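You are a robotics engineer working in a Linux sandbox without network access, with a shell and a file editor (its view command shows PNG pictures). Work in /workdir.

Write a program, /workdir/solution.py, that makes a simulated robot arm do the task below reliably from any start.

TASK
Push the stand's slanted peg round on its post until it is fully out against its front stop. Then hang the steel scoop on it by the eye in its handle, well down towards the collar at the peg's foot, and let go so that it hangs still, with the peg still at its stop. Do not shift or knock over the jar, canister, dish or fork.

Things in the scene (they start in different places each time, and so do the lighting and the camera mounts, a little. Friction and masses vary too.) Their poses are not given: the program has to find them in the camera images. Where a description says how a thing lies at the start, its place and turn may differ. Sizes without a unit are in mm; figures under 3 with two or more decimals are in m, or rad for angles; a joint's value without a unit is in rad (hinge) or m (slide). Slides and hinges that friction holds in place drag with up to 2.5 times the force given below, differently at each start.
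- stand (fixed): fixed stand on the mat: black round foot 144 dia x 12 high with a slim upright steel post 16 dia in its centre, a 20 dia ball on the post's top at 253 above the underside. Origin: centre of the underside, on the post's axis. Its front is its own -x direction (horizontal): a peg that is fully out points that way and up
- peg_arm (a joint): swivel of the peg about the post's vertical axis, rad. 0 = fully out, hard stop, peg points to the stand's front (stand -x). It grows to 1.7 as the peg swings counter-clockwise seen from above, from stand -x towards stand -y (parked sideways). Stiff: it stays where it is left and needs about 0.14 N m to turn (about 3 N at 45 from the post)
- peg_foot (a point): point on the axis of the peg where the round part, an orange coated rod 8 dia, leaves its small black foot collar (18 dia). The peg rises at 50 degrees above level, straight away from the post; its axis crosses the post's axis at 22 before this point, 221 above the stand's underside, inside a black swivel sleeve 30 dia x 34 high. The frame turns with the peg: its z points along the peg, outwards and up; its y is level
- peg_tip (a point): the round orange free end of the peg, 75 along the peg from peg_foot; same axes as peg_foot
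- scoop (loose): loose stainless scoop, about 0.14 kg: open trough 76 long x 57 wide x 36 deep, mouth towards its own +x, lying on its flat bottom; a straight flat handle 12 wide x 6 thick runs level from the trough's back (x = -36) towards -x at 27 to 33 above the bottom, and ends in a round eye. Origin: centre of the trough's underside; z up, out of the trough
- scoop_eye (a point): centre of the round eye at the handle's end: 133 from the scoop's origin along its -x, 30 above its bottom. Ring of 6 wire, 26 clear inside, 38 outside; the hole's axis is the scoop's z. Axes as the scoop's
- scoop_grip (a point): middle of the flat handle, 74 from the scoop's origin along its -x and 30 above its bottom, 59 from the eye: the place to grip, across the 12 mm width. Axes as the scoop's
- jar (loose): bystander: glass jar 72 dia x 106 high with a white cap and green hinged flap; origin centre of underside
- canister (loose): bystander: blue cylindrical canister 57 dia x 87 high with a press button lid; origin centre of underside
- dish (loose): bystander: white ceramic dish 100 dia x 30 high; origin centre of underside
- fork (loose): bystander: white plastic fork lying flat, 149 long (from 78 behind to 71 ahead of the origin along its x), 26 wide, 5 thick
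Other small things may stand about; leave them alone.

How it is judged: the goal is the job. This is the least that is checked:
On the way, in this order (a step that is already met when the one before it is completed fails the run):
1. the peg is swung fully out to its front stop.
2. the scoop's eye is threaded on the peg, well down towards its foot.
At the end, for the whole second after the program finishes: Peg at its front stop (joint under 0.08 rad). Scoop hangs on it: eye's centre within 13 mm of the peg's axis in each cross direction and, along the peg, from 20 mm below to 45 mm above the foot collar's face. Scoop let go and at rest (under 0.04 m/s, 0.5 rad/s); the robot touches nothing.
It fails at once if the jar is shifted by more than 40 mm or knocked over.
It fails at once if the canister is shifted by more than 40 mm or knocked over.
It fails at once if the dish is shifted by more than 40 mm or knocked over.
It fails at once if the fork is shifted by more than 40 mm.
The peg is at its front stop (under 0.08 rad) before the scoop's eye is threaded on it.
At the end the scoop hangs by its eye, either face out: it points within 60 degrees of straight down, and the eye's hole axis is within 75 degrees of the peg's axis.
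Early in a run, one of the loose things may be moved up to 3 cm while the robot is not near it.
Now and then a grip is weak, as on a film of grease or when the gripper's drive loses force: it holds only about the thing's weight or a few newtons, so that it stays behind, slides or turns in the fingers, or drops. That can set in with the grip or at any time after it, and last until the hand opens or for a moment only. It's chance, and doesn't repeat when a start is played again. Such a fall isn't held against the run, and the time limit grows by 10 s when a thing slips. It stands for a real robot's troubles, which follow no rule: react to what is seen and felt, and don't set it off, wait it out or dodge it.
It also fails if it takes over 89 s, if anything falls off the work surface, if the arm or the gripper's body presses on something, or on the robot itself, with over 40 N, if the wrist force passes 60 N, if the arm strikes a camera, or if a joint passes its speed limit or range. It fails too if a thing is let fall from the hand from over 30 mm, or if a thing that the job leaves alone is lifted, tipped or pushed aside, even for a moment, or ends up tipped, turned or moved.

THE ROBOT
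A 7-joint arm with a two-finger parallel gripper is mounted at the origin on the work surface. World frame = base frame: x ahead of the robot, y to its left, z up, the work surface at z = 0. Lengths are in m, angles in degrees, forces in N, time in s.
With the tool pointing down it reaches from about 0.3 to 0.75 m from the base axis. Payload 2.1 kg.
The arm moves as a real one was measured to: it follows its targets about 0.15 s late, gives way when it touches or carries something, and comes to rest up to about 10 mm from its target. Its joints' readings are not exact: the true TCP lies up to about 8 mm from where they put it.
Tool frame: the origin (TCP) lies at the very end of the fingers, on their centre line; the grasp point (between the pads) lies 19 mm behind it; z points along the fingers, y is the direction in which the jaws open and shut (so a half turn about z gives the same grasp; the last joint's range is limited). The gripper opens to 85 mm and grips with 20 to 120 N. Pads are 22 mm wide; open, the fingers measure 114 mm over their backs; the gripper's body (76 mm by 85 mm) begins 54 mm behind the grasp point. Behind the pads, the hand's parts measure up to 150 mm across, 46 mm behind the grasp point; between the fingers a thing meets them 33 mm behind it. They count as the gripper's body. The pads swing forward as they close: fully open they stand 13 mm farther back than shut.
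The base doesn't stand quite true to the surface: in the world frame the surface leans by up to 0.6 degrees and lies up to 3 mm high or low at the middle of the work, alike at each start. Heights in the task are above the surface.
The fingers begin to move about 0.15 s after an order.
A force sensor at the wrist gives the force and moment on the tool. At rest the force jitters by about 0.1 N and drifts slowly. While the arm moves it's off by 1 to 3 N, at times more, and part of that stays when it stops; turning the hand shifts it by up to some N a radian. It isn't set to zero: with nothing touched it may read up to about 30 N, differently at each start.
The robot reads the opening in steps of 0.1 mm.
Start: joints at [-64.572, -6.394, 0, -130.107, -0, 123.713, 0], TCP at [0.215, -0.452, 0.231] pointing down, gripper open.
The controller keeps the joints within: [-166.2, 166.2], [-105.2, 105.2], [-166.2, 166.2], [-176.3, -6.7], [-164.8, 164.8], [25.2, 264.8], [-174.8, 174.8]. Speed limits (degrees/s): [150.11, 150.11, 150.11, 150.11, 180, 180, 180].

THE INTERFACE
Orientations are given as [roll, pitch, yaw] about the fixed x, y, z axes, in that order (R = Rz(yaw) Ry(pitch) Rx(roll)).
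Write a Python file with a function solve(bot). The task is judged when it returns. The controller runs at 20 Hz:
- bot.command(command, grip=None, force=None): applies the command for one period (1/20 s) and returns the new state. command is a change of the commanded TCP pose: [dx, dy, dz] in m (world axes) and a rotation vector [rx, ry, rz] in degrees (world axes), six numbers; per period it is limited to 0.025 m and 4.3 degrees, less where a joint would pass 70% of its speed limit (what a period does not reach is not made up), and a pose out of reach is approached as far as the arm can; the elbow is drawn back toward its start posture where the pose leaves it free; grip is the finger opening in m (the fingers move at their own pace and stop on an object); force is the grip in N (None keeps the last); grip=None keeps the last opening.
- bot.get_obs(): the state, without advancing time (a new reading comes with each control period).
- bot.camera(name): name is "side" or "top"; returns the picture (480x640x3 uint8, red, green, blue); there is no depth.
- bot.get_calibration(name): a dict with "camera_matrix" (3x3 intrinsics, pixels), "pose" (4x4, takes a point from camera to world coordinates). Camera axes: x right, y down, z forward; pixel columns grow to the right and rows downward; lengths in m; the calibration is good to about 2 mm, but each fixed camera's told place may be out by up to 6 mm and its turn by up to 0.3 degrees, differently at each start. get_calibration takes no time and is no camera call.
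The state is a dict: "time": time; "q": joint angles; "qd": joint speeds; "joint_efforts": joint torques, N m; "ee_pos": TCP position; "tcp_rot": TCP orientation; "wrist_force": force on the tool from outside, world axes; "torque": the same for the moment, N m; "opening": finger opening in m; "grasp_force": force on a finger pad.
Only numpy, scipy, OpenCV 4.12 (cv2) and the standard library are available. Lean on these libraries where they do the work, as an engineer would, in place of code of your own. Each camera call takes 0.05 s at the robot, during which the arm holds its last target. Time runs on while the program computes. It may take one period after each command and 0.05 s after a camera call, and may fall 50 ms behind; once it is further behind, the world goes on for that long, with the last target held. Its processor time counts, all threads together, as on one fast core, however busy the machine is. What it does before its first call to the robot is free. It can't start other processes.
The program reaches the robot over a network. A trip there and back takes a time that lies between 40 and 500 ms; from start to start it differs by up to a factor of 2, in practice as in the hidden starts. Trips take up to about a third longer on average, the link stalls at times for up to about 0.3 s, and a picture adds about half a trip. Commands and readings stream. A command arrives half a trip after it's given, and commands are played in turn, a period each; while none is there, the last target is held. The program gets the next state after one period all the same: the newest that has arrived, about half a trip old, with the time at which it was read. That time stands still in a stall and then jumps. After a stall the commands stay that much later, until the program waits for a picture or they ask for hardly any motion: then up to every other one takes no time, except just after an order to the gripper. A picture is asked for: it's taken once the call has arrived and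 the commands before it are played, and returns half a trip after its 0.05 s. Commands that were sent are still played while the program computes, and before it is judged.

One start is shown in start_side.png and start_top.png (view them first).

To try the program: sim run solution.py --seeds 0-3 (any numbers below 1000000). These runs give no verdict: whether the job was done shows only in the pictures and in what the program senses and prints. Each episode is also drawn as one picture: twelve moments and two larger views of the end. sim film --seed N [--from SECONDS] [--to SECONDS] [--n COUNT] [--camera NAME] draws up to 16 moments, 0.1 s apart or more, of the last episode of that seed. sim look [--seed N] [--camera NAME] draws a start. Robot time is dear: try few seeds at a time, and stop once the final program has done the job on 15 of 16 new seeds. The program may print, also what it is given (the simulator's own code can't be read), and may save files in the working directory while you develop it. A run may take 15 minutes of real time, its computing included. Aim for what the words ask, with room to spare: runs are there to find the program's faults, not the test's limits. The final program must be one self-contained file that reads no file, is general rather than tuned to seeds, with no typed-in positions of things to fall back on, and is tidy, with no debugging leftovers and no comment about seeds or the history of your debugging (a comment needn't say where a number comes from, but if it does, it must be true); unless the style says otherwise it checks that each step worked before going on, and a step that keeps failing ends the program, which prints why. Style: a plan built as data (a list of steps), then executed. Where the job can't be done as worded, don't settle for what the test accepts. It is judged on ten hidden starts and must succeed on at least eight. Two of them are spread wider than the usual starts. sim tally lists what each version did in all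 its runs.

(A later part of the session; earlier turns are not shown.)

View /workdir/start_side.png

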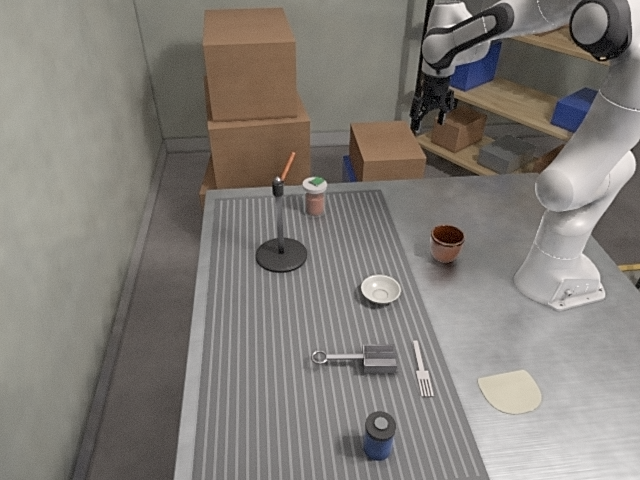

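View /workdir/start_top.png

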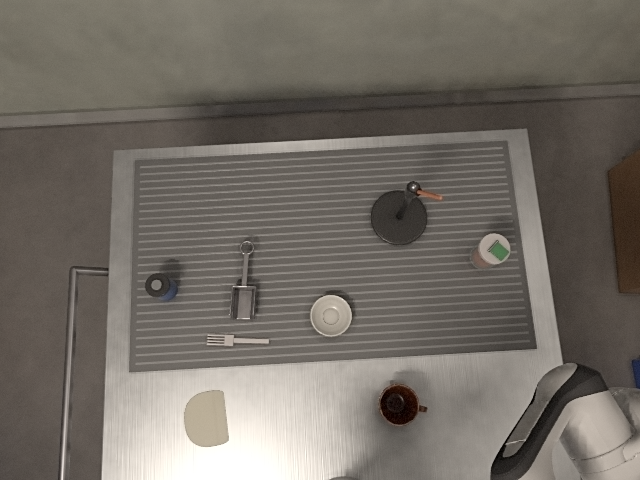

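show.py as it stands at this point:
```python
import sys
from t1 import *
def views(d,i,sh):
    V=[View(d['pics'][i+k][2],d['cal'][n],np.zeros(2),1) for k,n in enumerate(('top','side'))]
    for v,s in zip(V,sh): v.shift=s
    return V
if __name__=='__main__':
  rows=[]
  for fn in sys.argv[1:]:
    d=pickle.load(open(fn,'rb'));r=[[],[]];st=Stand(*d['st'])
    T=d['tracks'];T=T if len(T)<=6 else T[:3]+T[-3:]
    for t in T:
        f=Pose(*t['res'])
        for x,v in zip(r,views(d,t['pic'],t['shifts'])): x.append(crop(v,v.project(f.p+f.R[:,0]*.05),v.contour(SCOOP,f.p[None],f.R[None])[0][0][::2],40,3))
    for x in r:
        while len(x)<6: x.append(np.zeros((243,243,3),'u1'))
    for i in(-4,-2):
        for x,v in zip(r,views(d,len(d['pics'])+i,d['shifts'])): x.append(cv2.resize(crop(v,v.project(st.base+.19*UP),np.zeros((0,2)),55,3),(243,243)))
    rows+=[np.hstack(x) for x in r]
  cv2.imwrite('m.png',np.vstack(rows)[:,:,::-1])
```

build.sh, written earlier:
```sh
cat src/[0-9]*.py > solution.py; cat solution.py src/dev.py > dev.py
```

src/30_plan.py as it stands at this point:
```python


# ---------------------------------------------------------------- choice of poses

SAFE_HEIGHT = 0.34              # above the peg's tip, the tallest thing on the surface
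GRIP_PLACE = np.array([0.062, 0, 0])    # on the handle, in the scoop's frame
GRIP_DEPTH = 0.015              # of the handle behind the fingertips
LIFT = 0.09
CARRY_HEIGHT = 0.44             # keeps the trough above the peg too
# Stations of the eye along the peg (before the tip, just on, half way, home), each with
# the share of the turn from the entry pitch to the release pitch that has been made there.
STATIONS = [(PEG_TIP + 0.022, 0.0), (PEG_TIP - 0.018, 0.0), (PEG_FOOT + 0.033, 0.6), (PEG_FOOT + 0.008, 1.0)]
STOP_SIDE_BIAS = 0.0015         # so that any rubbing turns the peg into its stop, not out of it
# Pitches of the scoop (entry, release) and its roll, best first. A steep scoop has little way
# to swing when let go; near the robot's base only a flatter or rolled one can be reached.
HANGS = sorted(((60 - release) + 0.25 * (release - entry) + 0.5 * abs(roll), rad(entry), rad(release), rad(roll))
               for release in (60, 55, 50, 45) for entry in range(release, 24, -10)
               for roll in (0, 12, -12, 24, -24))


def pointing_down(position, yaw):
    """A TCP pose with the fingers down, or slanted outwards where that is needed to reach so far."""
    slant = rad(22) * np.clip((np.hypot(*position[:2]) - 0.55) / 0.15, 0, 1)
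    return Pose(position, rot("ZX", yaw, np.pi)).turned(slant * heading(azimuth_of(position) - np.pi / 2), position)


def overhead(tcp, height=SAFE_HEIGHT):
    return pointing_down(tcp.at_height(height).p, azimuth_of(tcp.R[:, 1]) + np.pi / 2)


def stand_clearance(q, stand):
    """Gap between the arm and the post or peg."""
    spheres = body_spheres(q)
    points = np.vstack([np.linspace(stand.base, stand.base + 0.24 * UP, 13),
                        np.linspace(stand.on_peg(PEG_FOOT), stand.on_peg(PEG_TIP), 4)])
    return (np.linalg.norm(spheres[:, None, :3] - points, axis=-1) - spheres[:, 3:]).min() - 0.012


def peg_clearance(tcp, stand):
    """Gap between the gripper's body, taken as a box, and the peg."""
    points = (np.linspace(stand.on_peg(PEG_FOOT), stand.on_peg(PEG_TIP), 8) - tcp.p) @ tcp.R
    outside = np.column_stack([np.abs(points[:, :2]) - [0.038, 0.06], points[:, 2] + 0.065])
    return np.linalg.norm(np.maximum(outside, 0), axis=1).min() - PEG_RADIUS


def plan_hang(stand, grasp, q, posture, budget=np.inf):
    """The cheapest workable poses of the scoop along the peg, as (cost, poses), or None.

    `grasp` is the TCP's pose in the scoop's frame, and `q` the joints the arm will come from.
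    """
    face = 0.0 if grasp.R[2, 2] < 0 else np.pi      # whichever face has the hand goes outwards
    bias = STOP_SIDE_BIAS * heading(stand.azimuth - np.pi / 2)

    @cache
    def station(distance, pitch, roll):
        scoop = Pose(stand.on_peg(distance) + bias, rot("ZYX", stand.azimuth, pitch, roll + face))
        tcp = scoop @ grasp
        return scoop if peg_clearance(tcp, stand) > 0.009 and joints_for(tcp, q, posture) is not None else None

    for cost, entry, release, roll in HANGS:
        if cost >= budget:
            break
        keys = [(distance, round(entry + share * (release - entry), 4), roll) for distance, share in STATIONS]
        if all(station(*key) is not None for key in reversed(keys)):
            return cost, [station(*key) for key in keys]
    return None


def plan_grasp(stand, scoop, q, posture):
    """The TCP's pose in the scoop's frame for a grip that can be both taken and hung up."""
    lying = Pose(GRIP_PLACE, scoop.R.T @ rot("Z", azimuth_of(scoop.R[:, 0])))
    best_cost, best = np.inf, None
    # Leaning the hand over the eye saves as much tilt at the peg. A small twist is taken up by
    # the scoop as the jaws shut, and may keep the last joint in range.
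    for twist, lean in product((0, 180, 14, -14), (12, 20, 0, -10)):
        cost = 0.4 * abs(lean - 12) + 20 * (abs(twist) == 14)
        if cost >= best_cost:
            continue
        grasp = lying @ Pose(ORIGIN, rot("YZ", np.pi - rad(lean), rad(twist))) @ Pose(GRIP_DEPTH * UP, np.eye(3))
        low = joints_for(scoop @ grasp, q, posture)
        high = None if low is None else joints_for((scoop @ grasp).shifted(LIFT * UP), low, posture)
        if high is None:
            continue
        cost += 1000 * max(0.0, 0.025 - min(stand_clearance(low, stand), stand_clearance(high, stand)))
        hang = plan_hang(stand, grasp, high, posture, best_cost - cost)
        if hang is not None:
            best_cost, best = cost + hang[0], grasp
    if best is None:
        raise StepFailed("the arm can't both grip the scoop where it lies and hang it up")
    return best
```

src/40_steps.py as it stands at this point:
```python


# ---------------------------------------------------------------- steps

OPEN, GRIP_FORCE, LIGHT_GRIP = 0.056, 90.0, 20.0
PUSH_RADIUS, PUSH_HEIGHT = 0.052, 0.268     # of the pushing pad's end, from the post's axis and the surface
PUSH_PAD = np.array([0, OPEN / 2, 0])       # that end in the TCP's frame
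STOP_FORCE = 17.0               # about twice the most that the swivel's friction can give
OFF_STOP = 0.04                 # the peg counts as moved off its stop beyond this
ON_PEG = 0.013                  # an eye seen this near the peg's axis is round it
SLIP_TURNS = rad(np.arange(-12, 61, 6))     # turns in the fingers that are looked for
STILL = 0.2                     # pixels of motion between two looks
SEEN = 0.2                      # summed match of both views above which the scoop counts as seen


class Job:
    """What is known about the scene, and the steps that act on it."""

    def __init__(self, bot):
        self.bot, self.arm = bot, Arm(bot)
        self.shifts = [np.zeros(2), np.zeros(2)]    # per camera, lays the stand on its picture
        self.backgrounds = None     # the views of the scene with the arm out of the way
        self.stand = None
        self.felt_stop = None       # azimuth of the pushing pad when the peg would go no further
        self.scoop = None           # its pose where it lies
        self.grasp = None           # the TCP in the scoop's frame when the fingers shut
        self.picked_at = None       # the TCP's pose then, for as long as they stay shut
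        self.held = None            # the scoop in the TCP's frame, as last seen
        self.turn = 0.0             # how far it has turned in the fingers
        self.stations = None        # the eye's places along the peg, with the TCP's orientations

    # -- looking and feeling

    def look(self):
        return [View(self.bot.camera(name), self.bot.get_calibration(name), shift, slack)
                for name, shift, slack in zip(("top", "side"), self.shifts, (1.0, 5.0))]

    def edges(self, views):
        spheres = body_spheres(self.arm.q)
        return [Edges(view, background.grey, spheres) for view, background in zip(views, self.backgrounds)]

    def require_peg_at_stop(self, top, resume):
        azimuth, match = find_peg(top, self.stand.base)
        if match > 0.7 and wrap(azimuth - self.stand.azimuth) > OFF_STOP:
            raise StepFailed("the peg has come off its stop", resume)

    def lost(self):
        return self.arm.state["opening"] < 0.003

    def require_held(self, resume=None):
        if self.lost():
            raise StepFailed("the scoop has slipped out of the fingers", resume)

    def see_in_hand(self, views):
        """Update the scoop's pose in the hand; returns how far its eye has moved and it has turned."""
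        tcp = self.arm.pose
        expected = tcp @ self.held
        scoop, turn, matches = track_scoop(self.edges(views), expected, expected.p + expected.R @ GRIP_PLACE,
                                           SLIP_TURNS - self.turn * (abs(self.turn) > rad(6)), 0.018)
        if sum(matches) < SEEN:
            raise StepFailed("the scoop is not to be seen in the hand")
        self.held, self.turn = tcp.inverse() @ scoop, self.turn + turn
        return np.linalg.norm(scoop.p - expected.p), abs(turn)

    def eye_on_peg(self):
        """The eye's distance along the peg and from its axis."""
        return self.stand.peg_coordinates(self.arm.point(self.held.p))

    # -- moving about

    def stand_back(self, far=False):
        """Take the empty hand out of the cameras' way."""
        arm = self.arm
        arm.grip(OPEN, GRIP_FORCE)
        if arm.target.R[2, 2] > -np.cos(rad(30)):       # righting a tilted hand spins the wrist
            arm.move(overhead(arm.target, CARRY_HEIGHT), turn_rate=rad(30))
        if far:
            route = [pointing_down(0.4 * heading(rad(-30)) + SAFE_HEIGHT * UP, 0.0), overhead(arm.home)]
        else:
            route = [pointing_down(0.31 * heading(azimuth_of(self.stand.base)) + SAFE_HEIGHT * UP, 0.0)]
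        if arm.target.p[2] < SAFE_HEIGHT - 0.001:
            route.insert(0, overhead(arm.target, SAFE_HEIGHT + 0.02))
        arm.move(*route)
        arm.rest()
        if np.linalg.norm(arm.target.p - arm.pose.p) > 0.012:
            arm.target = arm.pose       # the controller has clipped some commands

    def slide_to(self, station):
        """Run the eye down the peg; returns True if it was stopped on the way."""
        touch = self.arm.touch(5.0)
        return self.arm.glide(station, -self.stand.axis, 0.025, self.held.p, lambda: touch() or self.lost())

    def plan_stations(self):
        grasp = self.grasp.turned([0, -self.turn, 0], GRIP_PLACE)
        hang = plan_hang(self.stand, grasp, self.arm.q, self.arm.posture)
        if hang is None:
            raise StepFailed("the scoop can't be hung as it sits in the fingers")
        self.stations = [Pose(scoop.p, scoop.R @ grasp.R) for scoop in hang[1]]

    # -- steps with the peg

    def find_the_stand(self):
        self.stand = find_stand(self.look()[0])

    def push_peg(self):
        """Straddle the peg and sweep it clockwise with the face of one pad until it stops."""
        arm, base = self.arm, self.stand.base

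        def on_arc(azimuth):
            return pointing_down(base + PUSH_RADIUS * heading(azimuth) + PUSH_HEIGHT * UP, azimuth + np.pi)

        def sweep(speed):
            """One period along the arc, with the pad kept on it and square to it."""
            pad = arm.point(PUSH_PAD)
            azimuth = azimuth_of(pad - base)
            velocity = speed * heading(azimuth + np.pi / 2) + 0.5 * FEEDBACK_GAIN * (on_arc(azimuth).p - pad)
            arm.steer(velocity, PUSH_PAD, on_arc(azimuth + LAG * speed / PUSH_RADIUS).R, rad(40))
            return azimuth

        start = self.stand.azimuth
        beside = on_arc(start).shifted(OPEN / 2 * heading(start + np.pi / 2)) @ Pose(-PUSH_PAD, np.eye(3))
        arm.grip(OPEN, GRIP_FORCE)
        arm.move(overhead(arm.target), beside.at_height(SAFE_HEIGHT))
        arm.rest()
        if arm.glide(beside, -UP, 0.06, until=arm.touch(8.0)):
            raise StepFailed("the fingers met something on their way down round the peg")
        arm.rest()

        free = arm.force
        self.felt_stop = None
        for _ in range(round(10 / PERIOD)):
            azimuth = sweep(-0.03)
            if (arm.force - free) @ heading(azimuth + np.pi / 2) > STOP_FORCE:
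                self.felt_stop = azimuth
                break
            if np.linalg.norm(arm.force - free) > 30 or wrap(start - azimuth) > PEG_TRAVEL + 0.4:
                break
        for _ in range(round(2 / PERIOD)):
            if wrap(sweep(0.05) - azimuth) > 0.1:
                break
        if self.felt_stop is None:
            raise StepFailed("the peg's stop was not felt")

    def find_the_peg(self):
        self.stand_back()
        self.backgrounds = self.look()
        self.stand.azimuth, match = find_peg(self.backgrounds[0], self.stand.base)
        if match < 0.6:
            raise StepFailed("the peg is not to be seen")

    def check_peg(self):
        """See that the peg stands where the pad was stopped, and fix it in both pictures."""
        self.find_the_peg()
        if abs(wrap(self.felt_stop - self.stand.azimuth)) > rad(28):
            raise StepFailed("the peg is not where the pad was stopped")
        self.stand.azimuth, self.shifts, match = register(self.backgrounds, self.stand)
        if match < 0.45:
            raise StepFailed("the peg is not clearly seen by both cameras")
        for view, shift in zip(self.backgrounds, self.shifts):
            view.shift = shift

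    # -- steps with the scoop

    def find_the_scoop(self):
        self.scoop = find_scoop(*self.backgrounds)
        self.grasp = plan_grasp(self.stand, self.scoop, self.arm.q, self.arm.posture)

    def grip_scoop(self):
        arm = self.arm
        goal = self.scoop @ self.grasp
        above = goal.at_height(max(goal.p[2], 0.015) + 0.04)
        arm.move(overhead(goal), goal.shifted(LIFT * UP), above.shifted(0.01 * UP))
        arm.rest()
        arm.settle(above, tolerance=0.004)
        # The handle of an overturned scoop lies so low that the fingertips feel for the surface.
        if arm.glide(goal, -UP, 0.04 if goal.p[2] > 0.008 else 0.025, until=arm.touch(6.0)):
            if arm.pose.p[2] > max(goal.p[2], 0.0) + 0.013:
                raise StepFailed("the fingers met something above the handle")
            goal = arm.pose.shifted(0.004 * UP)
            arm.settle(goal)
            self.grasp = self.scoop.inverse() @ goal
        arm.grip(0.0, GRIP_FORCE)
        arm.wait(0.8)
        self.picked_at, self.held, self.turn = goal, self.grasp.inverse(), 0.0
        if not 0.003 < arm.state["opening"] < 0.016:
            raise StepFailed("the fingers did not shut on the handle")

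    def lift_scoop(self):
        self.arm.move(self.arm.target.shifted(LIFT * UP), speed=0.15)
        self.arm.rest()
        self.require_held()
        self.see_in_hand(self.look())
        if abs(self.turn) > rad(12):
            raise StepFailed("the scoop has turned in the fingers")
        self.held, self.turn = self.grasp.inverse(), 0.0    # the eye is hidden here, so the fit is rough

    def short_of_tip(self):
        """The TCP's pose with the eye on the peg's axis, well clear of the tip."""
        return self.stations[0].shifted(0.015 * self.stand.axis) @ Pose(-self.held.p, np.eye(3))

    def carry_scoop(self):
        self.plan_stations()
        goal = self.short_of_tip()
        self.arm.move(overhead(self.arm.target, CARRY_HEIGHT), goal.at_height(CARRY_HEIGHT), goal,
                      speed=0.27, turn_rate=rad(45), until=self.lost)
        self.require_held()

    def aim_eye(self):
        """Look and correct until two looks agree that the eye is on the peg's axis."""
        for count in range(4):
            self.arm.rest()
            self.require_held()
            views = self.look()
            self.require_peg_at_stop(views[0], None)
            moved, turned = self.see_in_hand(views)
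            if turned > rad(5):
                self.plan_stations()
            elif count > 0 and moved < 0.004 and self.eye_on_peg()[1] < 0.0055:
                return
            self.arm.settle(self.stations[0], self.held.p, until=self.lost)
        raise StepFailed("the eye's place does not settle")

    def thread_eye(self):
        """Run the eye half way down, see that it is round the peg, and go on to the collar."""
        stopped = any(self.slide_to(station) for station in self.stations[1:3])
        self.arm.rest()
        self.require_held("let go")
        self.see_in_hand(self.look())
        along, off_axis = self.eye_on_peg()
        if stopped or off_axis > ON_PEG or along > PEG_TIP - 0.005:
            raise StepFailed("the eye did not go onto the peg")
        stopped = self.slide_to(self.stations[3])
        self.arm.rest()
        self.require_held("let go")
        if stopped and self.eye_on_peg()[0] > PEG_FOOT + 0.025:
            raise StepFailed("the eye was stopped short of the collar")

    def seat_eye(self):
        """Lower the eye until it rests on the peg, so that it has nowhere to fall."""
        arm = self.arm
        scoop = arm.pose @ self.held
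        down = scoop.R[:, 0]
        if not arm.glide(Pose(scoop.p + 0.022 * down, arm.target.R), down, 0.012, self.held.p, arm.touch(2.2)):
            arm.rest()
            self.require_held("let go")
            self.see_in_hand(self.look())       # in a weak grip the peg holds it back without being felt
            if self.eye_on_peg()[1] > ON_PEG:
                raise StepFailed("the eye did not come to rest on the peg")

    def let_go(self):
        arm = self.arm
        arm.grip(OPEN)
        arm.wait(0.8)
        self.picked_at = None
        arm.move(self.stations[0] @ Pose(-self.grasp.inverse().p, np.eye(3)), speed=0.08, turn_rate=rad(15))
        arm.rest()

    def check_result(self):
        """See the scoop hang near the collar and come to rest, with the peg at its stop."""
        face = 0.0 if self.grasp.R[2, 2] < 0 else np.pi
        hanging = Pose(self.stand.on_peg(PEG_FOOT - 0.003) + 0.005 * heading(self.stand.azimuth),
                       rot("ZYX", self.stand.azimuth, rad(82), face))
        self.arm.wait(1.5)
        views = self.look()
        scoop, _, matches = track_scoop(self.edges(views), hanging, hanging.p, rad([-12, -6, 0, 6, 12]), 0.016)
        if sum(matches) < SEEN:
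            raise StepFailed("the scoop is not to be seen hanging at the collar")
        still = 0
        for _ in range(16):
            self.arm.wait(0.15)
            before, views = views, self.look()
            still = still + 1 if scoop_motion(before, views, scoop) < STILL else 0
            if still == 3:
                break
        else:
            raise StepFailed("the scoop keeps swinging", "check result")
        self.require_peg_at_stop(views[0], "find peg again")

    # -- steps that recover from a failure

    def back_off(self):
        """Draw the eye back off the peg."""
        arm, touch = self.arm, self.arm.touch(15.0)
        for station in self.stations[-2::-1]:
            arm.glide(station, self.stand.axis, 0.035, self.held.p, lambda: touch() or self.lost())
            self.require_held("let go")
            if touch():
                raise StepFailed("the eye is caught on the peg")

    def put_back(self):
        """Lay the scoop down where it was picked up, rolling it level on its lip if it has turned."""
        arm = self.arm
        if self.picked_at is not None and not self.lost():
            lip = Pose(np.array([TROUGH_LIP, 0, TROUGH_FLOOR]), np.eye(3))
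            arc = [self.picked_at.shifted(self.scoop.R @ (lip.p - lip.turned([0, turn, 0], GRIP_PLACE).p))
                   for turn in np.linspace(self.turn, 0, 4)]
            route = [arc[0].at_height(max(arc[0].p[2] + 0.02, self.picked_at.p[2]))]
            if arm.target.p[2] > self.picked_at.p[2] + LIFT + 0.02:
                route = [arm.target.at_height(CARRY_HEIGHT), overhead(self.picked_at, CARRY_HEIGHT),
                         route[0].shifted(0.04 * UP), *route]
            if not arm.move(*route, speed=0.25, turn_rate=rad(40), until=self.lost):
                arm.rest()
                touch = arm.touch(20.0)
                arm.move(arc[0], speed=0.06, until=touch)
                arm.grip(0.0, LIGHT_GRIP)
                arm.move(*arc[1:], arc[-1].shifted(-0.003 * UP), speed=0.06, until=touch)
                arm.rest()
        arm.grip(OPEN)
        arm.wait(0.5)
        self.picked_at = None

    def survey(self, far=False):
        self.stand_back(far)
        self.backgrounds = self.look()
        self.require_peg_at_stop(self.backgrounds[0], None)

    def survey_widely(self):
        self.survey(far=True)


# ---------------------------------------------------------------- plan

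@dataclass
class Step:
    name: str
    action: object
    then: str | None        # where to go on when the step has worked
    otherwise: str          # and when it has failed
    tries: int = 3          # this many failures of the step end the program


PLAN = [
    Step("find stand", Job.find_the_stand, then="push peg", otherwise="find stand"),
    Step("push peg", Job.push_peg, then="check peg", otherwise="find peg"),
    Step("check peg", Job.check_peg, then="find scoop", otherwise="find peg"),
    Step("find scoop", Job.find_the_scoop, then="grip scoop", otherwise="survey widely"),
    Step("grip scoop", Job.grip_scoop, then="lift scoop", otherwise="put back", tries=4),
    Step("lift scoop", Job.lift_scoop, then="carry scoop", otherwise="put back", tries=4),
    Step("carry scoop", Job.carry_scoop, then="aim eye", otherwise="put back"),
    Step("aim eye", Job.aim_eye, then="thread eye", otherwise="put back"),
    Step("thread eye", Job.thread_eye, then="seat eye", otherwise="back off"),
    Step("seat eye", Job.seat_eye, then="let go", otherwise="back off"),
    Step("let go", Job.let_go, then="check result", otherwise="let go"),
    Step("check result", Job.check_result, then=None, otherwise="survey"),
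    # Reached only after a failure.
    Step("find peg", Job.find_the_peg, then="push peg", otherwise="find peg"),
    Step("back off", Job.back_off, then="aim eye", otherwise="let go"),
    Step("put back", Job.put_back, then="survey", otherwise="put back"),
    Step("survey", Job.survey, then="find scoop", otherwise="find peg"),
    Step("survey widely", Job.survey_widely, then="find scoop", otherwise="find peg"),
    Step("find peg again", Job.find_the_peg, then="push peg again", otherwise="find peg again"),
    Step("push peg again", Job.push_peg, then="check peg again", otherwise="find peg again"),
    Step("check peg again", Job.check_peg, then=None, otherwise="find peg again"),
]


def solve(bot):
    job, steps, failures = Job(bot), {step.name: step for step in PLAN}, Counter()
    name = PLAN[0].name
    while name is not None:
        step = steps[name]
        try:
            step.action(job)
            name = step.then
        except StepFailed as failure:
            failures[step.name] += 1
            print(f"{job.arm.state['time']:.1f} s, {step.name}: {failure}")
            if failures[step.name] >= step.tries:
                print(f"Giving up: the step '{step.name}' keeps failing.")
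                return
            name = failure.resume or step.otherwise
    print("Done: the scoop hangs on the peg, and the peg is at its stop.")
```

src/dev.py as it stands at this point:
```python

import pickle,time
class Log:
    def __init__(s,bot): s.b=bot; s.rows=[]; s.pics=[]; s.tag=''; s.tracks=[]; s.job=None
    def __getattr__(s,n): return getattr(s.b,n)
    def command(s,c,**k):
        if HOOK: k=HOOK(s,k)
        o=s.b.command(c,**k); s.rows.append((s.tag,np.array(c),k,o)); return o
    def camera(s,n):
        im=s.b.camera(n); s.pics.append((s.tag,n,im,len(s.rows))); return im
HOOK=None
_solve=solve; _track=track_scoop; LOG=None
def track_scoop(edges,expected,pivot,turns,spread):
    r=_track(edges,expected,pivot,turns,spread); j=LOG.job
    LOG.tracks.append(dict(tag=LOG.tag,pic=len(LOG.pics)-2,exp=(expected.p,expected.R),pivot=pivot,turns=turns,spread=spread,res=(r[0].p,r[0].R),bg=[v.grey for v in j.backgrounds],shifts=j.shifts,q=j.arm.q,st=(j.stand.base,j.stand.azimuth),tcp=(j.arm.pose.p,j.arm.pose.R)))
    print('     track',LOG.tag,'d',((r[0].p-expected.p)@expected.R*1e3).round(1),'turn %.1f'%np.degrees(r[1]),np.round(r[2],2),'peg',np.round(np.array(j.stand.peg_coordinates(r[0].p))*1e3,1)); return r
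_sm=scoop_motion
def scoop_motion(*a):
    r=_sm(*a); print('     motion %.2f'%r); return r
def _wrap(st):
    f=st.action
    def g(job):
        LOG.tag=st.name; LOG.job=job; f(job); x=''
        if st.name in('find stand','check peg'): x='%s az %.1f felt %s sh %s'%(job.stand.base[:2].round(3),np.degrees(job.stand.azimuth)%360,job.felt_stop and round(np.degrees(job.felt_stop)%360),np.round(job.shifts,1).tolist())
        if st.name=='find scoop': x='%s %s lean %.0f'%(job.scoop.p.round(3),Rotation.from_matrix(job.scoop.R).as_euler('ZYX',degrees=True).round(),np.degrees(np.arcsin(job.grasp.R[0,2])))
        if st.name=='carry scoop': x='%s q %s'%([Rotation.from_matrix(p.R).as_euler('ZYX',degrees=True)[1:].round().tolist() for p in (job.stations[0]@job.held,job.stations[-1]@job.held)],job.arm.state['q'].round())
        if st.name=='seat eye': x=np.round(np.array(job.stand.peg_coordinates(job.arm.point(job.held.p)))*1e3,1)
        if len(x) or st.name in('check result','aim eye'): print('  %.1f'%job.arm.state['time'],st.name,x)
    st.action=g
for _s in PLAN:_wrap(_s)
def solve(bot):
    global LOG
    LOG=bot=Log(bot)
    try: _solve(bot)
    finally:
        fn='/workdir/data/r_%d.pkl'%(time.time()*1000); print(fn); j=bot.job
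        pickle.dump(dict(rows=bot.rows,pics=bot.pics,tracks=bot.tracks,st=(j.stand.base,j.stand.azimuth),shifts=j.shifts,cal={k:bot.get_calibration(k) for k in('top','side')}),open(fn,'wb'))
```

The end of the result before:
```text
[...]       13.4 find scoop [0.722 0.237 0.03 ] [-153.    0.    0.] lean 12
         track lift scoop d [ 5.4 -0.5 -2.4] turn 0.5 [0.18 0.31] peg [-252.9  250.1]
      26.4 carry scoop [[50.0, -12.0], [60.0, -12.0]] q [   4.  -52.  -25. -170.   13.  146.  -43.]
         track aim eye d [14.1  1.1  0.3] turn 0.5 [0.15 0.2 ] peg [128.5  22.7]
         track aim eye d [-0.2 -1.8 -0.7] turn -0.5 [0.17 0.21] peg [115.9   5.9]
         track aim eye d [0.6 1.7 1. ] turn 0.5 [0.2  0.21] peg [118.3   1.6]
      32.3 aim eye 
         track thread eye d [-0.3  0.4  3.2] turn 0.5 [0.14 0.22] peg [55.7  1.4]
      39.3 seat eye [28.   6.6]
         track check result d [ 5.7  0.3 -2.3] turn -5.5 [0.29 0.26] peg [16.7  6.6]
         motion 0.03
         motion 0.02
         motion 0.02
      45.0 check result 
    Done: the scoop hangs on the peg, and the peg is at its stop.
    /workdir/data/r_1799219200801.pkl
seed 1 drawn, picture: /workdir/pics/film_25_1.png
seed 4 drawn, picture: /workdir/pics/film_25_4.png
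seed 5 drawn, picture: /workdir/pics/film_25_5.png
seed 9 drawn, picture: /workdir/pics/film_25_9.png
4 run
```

```bash
cd /workdir; python plot.py data/r_1799219242471.pkl 0 40 p.png;python plot.py data/r_1799219259097.pkl 0 45 p2.png; python show.py data/r_1799219242471.pkl data/r_1799219259097.pkl data/r_1799219200801.pkl; sim film --seed 4 --from 4 --to 14 --n 12
```

View /workdir/p.png

View /workdir/m.png

```text
picture: /workdir/pics/part_0_4.png
```

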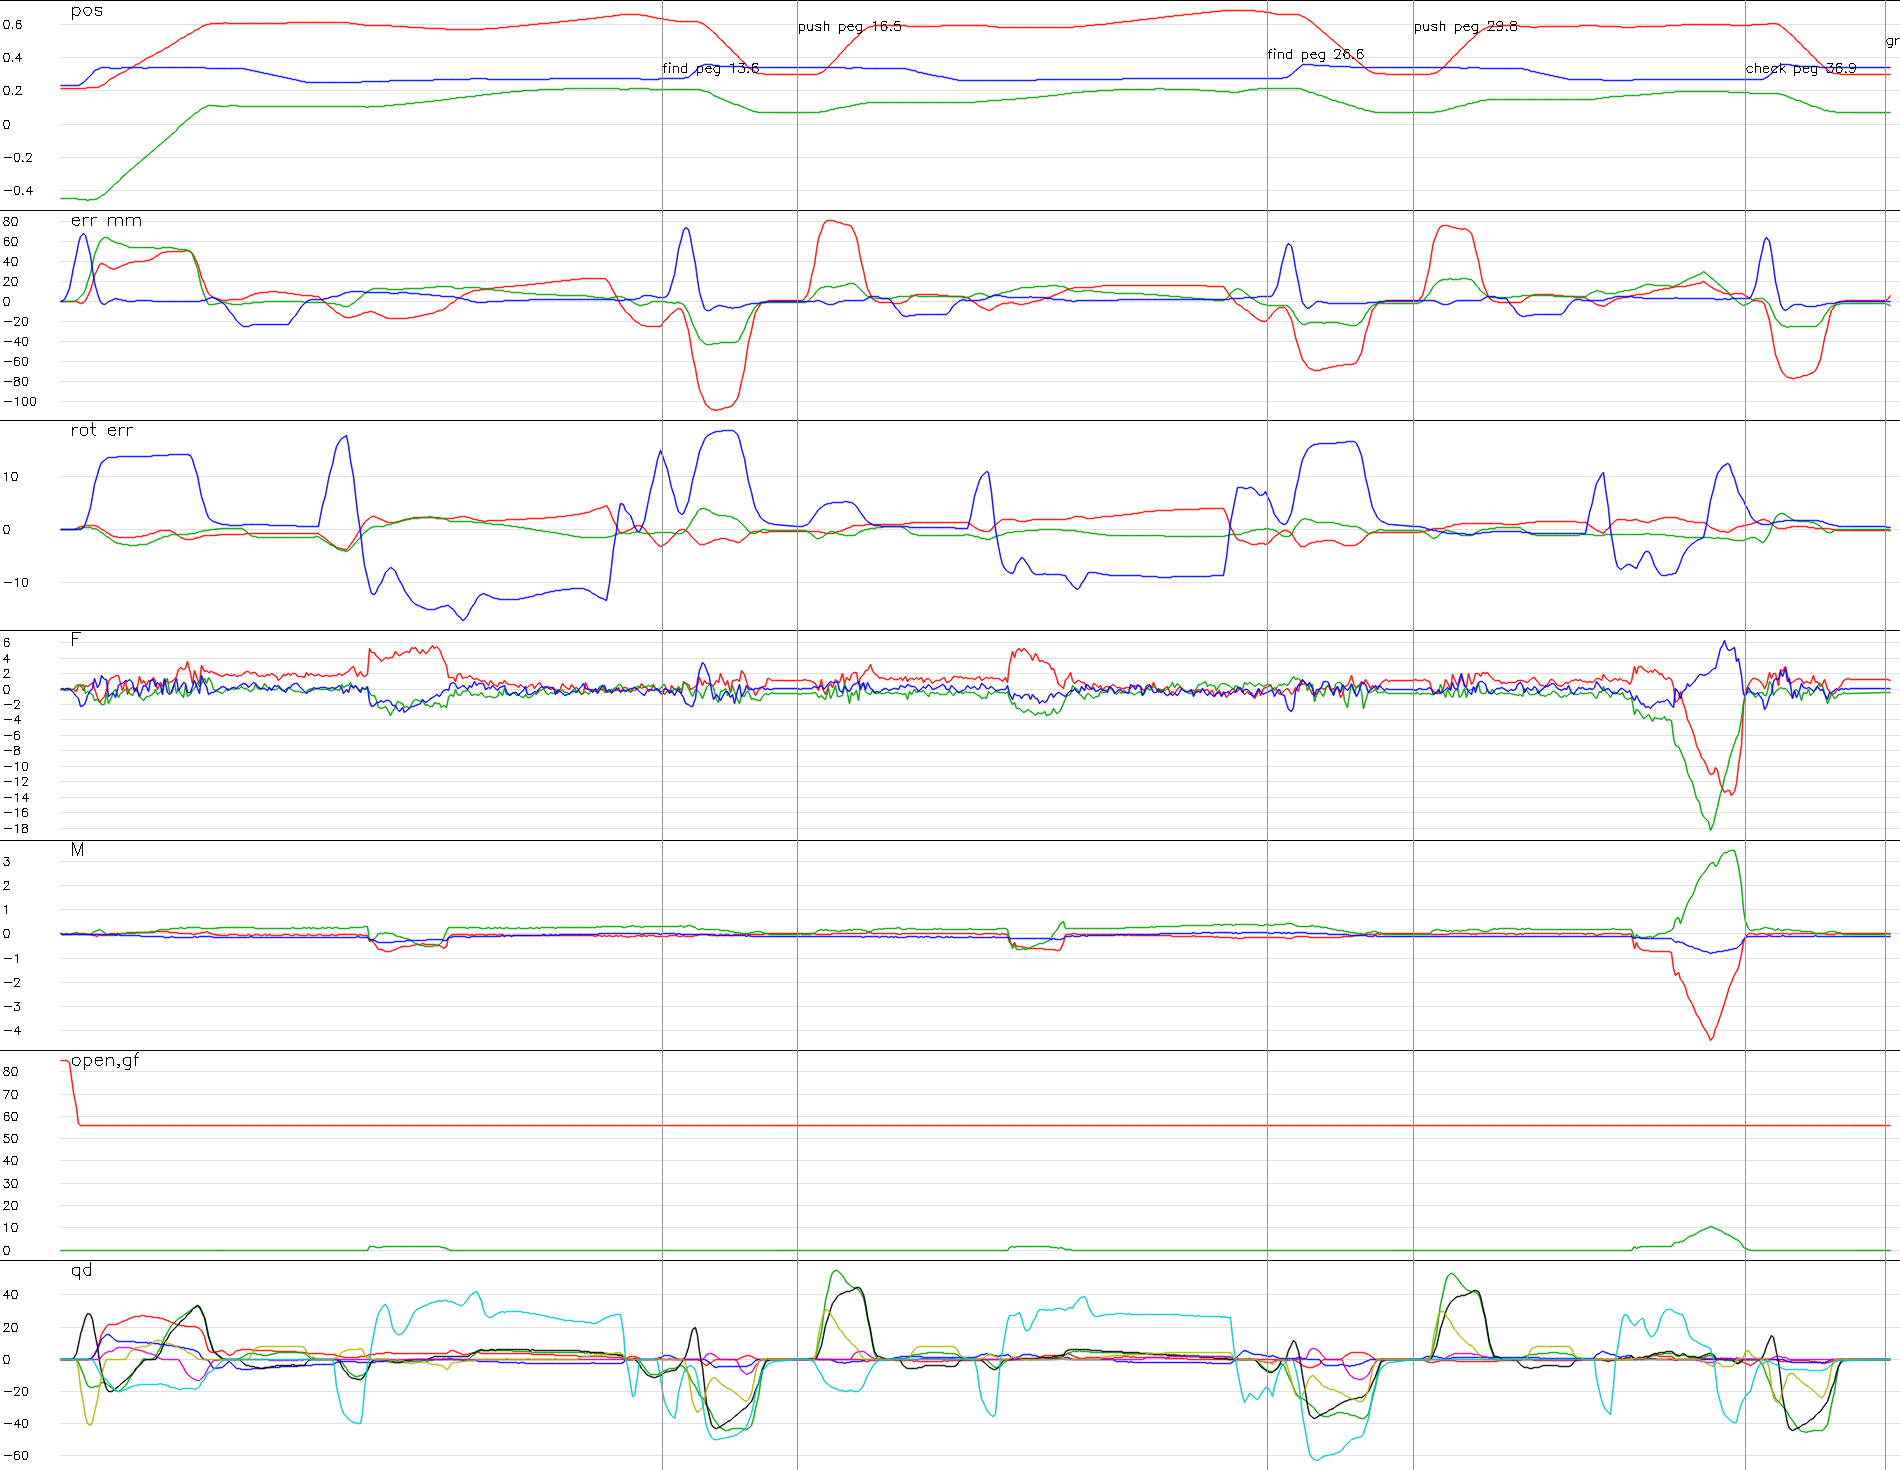

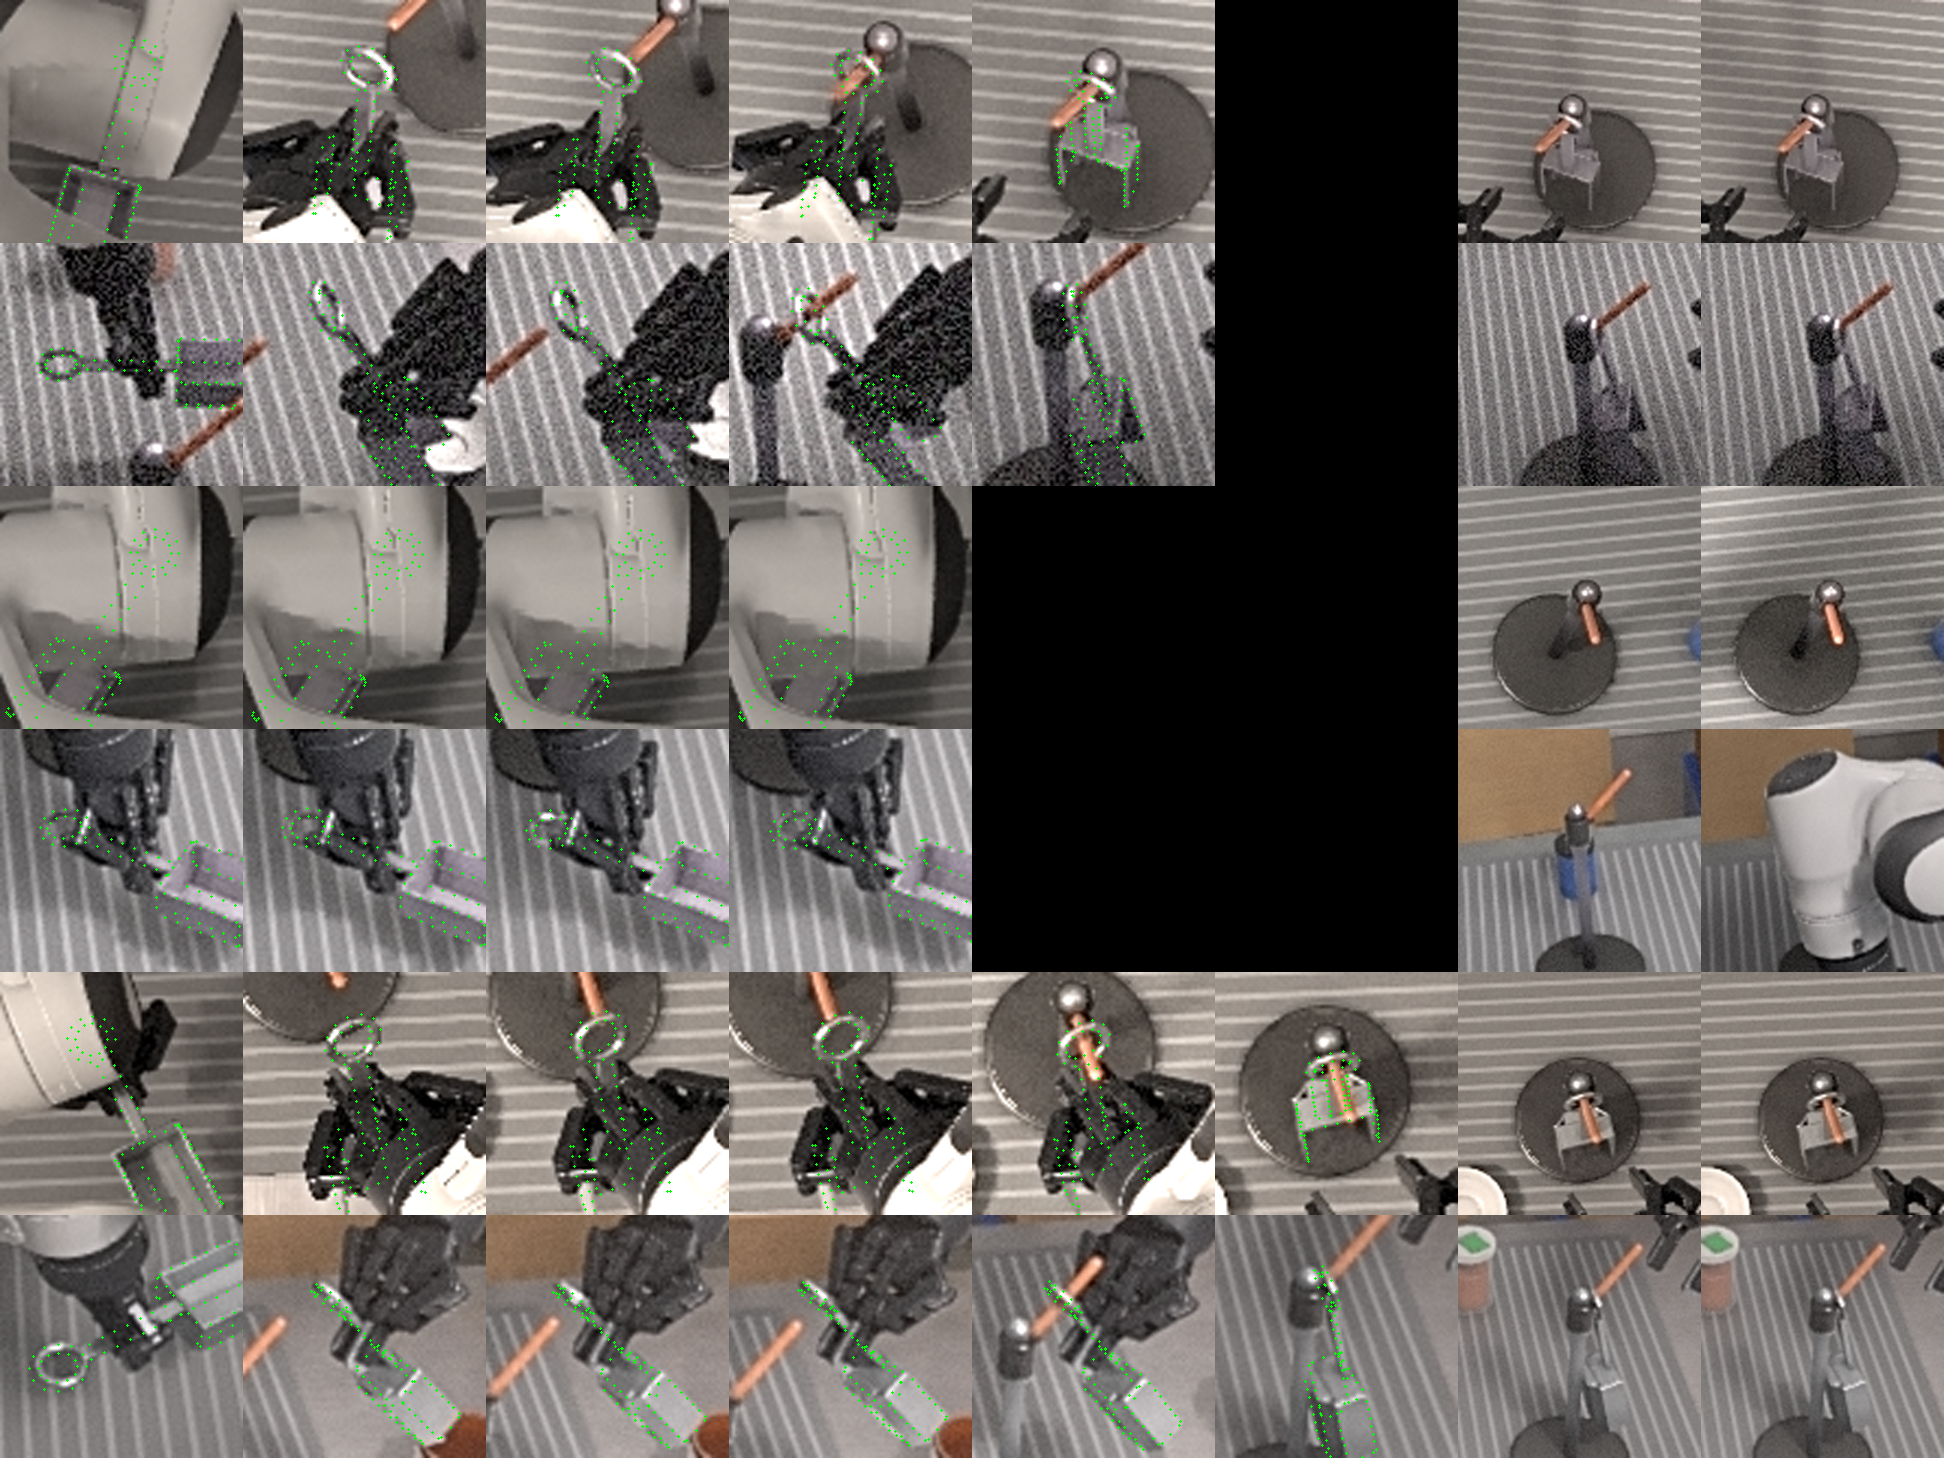

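```bash
cd /workdir; python - <<'E'
def sub(fn,*pairs):
    s=open(fn).read()
    for a,b in pairs:
        assert a in s,a
        s=s.replace(a,b)
    open(fn,'w').write(s)
sub('src/30_plan.py',("""    slant = rad(22) * np.clip((np.hypot(*position[:2]) - 0.55) / 0.15, 0, 1)
""","""    slants = rad(np.arange(40, -1, -5))
    (side, length, _), shoulder = LINKS[-1], LINKS[0][1]
    stretch = np.hypot(np.hypot(*position[:2]) - length * np.sin(slants) - side * np.cos(slants),
                       position[2] - shoulder + length * np.cos(slants) - side * np.sin(slants))
    slant = np.interp(WRIST_REACH, stretch, slants)
"""),("LIFT = 0.09\n","LIFT = 0.09\nWRIST_REACH = 0.65              # from the shoulder, with the elbow still well bent\n"),("0.062, 0, 0","0.060, 0, 0"))
sub('src/40_steps.py',("0.052, 0.268","0.047, 0.261"),
("""            pad = arm.point(PUSH_PAD)
            azimuth = azimuth_of(pad - base)
            velocity = speed * heading(azimuth + np.pi / 2) + 0.5 * FEEDBACK_GAIN * (on_arc(azimuth).p - pad)
""","""            pad = arm.point(PUSH_PAD)
            azimuth = azimuth_of(pad - base)
            lead = arm.target.p + arm.target.R @ PUSH_PAD - base
            velocity = np.cross(speed / PUSH_RADIUS * UP, lead) + FEEDBACK_GAIN * (on_arc(azimuth).p - pad)
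"""),
("on_arc(start).shifted(OPEN / 2 * heading(start + np.pi / 2)) @","on_arc(start + np.arctan2(OPEN / 2, PUSH_RADIUS)) @"),
("sweep(-0.03)","sweep(-0.027)"),("PEG_TRAVEL + 0.4","PEG_TRAVEL + 0.2"),
("STILL = 0.2 ","STILL = 0.4 "),
("""    def see_in_hand(self, views):
        \"\"\"Update the scoop's pose in the hand; returns how far its eye has moved and it has turned.\"\"\"
        tcp = self.arm.pose
        expected = tcp @ self.held
        scoop, turn, matches = track_scoop(self.edges(views), expected, expected.p + expected.R @ GRIP_PLACE,
                                           SLIP_TURNS - self.turn * (abs(self.turn) > rad(6)), 0.018)
        if sum(matches) < SEEN:
            raise StepFailed("the scoop is not to be seen in the hand")
        self.held, self.turn = tcp.inverse() @ scoop, self.turn + turn
        return np.linalg.norm(scoop.p - expected.p), abs(turn)
""","""    def track_in_hand(self, views):
        expected = self.arm.pose @ self.held
        return track_scoop(self.edges(views), expected, expected.p + expected.R @ GRIP_PLACE,
                           SLIP_TURNS - self.turn * (abs(self.turn) > rad(6)), 0.02)

    def see_in_hand(self, views):
        \"\"\"Update the scoop's pose in the hand; returns how far its eye has moved and it has turned.\"\"\"
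        scoop, turn, matches = self.track_in_hand(views)
        if sum(matches) < SEEN:
            raise StepFailed("the scoop is not to be seen in the hand")
        before, self.held = self.held, self.arm.pose.inverse() @ scoop
        self.turn += turn
        return np.linalg.norm(self.held.p - before.p), abs(turn)
"""),
("""        self.see_in_hand(self.look())
        if abs(self.turn) > rad(12):
            raise StepFailed("the scoop has turned in the fingers")
        self.held, self.turn = self.grasp.inverse(), 0.0    # the eye is hidden here, so the fit is rough
""","""        # The arm hides much of the scoop here; if too much, the look before the peg decides.
        _, turn, matches = self.track_in_hand(self.look())
        if turn > rad(12) and sum(matches) > 0.75 * SEEN:
            self.turn = turn
            raise StepFailed("the scoop has turned in the fingers")
"""))
E
cat > mkhook.sh <<'E'
# name tag delay opening periods
cat dev.py > $1.py; cat >> $1.py <<F
_n=[0]
def HOOK(s,k):
    if s.tag=='$2' or _n[0]>=$3:
        _n[0]+=1
        if _n[0]==$3: print('   INJECT',s.tag); return dict(grip=$4)
        if _n[0]==$3+$5: return dict(grip=0.0)
    return k
F
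E
sh build.sh; sh mkhook.sh h1 "aim eye" 3 0.03 8; sh mkhook.sh h2 "lift scoop" 14 0.0135 3;  sh mkhook.sh h3 "carry scoop" 45 0.03 8
(sim run h1.py --seeds 4,6 > o1; sim run h2.py --seeds 5,7 > o2; sim run h3.py --seeds 8,10 >o3); cat o1 o2 o3 | grep -v motion
```

```text
seed 4: stopped at 41.09 s: the force at the wrist passed 60 N (41.09 s, 0.88 s of it while the program computed)
  peaks (forces smoothed over 0.04 s; joint_speed as a share of its limit): {'wrist_N': 61.57, 'joint_speed': 0.47}
  printed:
      0.0 find stand [0.644 0.148] az 231.3 felt None sh [[0.0, 0.0], [0.0, 0.0]]
      15.3 check peg [0.644 0.148] az 162.0 felt 166 sh [[0.6, -1.4], [-3.6, -0.5]]
      15.3 find scoop [ 0.675 -0.098  0.03 ] [168.   0.   0.] lean 12
         track lift scoop d [ 1.   0.2 -1.5] turn 0.0 [0.07 0.47] peg [-159.   223.4]
      27.5 carry scoop [[60.0, 0.0], [60.0, 0.0]] q [ -14.  -16.   38. -143.  -58.  153.   92.]
       INJECT aim eye
    28.5 s, aim eye: the scoop has slipped out of the fingers
    33.0 s, find scoop: no scoop is to be seen lying on the surface (match 0.61)
      36.9 find scoop [0.73  0.159 0.03 ] [152.   0.   0.] lean 20
    /workdir/data/r_1799219480810.pkl
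seed 6: ran (42.62 s, 1.38 s of it while the program computed)
  peaks (forces smoothed over 0.04 s; joint_speed as a share of its limit): {'wrist_N': 31.67, 'joint_speed': 0.45}
  printed:
      0.0 find stand [0.576 0.154] az 248.8 felt None sh [[0.0, 0.0], [0.0, 0.0]]
      14.6 check peg [0.576 0.154] az 173.8 felt 178 sh [[-0.2, 0.6], [1.5, -1.8]]
      14.6 find scoop [ 0.725 -0.182  0.03 ] [-178.    0.    0.] lean 12
         track lift scoop d [ 0.   0.5 -2. ] turn 0.5 [0.13 0.39] peg [-213.8  329.2]
      27.7 carry scoop [[60.0, 0.0], [60.0, 0.0]] q [ -16.  -37.   44. -164.  -11.  174.   47.]
       INJECT aim eye
         track aim eye d [-2.9  2.  -8.5] turn 0.5 [0.05 0.04] peg [123.1   2. ]
    28.5 s, aim eye: the scoop is not to be seen in the hand
    33.2 s, find scoop: no scoop is to be seen lying on the surface (match 0.41)
    37.1 s, find scoop: no scoop is to be seen lying on the surface (match 0.39)
    40.8 s, find scoop: no scoop is to be seen lying on the surface (match 0.44)
    Giving up: the step 'find scoop' keeps failing.
    /workdir/data/r_1799219481860.pkl
seed 4 drawn, picture: /workdir/pics/film_27_4.png
seed 6 drawn, picture: /workdir/pics/film_27_6.png
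2 run
seed 5: ran (55.39 s, 0.94 s of it while the program computed)
  peaks (forces smoothed over 0.04 s; joint_speed as a share of its limit): {'wrist_N': 24.51, 'joint_speed': 0.45}
  printed:
      0.0 find stand [ 0.634 -0.206] az 245.8 felt None sh [[0.0, 0.0], [0.0, 0.0]]
      14.0 check peg [ 0.634 -0.206] az 171.5 felt 178 sh [[-0.1, -0.6], [-1.2, -1.0]]
      14.0 find scoop [0.668 0.038 0.03 ] [142.   0.   0.] lean 12
       INJECT lift scoop
    22.1 s, lift scoop: the scoop has slipped out of the fingers
      26.2 find scoop [0.697 0.029 0.03 ] [138.   0.   0.] lean 12
         track lift scoop d [-1.3  2.9 -0.5] turn 2.0 [0.01 0.18] peg [-107.   244.1]
      38.4 carry scoop [[60.0, 0.0], [60.0, 0.0]] q [  17.  -20.  -39. -158.    3.  185.  -20.]
         track aim eye d [ 5.7  0.9 14.1] turn 4.5 [0.16 0.27] peg [139.6  17.8]
         track aim eye d [ 1.1  0.1 -0. ] turn 0.0 [0.14 0.3 ] peg [115.8   1.5]
      40.7 aim eye 
         track thread eye d [ 2.5  2.2 -3.9] turn 0.0 [0.11 0.21] peg [48.2  2.2]
      48.0 seat eye [22.2  7.4]
         track check result d [ 6.7 -1.2 -2.3] turn -5.0 [0.26 0.3 ] peg [16.   7.4]
      53.8 check result 
    Done: the scoop hangs on the peg, and the peg is at its stop.
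    /workdir/data/r_1799219577568.pkl
seed 7: ran (34.29 s, 1.54 s of it while the program computed)
  peaks (forces smoothed over 0.04 s; joint_speed as a share of its limit): {'wrist_N': 21.59, 'joint_speed': 0.42}
  printed:
      0.0 find stand [ 0.5   -0.092] az 218.0 felt None sh [[0.0, 0.0], [0.0, 0.0]]
      11.9 check peg [ 0.5   -0.092] az 169.0 felt 174 sh [[0.6, -0.6], [-1.9, -1.4]]
      11.9 find scoop [0.709 0.12  0.03 ] [178.   0.   0.] lean 12
       INJECT lift scoop
    21.0 s, lift scoop: the scoop has slipped out of the fingers
    25.4 s, find scoop: no scoop is to be seen lying on the surface (match 0.63)
    28.8 s, find scoop: no scoop is to be seen lying on the surface (match 0.63)
    32.5 s, find scoop: no scoop is to be seen lying on the surface (match 0.63)
    Giving up: the step 'find scoop' keeps failing.
    /workdir/data/r_1799219537900.pkl
seed 5 drawn, picture: /workdir/pics/film_29_5.png
seed 7 drawn, picture: /workdir/pics/film_29_7.png
2 run
seed 8: ran (89.98 s, 3.02 s of it while the program computed)
  peaks (forces smoothed over 0.04 s; joint_speed as a share of its limit): {'wrist_N': 21.02, 'joint_speed': 0.43}
  printed:
      0.0 find stand [0.482 0.146] az 238.5 felt None sh [[0.0, 0.0], [0.0, 0.0]]
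      12.4 check peg [0.482 0.146] az 192.0 felt 196 sh [[0.8, 0.6], [1.0, -4.2]]
      12.4 find scoop [ 0.68  -0.286  0.03 ] [156.   0.   0.] lean 20
         track lift scoop d [ 2.7 -3.8 -0.5] turn 0.0 [0.   0.34] peg [-156.6  466.3]
       INJECT carry scoop
    24.6 s, carry scoop: the scoop has slipped out of the fingers
      27.5 find scoop [ 0.475 -0.047  0.03 ] [-73.   0.   0.] lean 20
         track lift scoop d [-7.9 -2.2 14.6] turn 0.5 [0.16 0.17] peg [-48.9 205. ]
      41.6 carry scoop [[50.0, 12.0], [60.0, 12.0]] q [  -0.  -57.   30. -168.   12.  139.    9.]
         track aim eye d [ 1.4  0.2 16.4] turn 11.0 [0.1  0.18] peg [147.1   9.8]
    42.1 s, aim eye: the scoop can't be hung as it sits in the fingers
      55.3 find scoop [ 0.467 -0.046  0.03 ] [-75.   0.   0.] lean 20
         track lift scoop d [-3.8  1.1  7.5] turn 0.5 [0.22 0.16] peg [-52.  209.2]
      69.5 carry scoop [[50.0, 12.0], [60.0, 12.0]] q [  -0.  -57.   30. -168.   12.  139.    9.]
         track aim eye d [ 1.6 -0.4  6.5] turn -0.5 [0.14 0.17] peg [137.5   8.6]
         track aim eye d [ 2.8  1.6 -0.9] turn 0.0 [0.21 0.21] peg [118.1   2.5]
      75.0 aim eye 
         track thread eye d [0.2 1.  1.8] turn 0.0 [0.17 0.16] peg [53.7  0.2]
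      82.3 seat eye [25.5  7.1]
         track check result d [ 2.  -0.1  0.2] turn -5.0 [0.28 0.25] peg [21.   5.5]
      88.2 check result 
    Done: the scoop hangs on the peg, and the peg is at its stop.
    /workdir/data/r_1799219729646.pkl
seed 10: ran (61.19 s, 1.53 s of it while the program computed)
  peaks (forces smoothed over 0.04 s; joint_speed as a share of its limit): {'wrist_N': 25.54, 'joint_speed': 0.57}
  printed:
      0.0 find stand [0.55 0.11] az 230.5 felt None sh [[0.0, 0.0], [0.0, 0.0]]
      13.4 check peg [0.55 0.11] az 165.0 felt 169 sh [[-0.4, 0.8], [2.9, -0.2]]
      13.4 find scoop [ 0.67  -0.264  0.03 ] [178.   0.   0.] lean 12
         track lift scoop d [-2.  2. -6.] turn -1.0 [0.08 0.36] peg [-233.8  347.4]
       INJECT carry scoop
    25.4 s, carry scoop: the scoop has slipped out of the fingers
      29.4 find scoop [0.834 0.05  0.03 ] [-140.    0.    0.] lean 0
         track lift scoop d [-3.4  2.9 -2.1] turn 3.5 [0.09 0.25] peg [-281.9  162.3]
      42.1 carry scoop [[60.0, 0.0], [60.0, 0.0]] q [ -22.  -53.   54. -171.  -24.  178.   73.]
         track aim eye d [1.8 1.6 5.7] turn 0.5 [0.08 0.2 ] peg [131.3  10.5]
         track aim eye d [4.4 2.7 2.5] turn 1.0 [0.1  0.17] peg [118.7   4.5]
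         track aim eye d [ 0.3 -0.6 -0.5] turn -0.5 [0.08 0.17] peg [119.3   1.8]
      46.3 aim eye 
         track thread eye d [-1.9  0.1  1.7] turn 2.5 [0.15 0.2 ] peg [54.6  1.4]
      53.4 seat eye [23.7  9.5]
         track check result d [ 4.4 -1.7 -1.2] turn -5.0 [0.23 0.24] peg [18.4  6.5]
      59.4 check result 
    Done: the scoop hangs on the peg, and the peg is at its stop.
    /workdir/data/r_1799219683863.pkl
seed 8 drawn, picture: /workdir/pics/film_31_8.png
seed 10 drawn, picture: /workdir/pics/film_31_10.png
2 run
```

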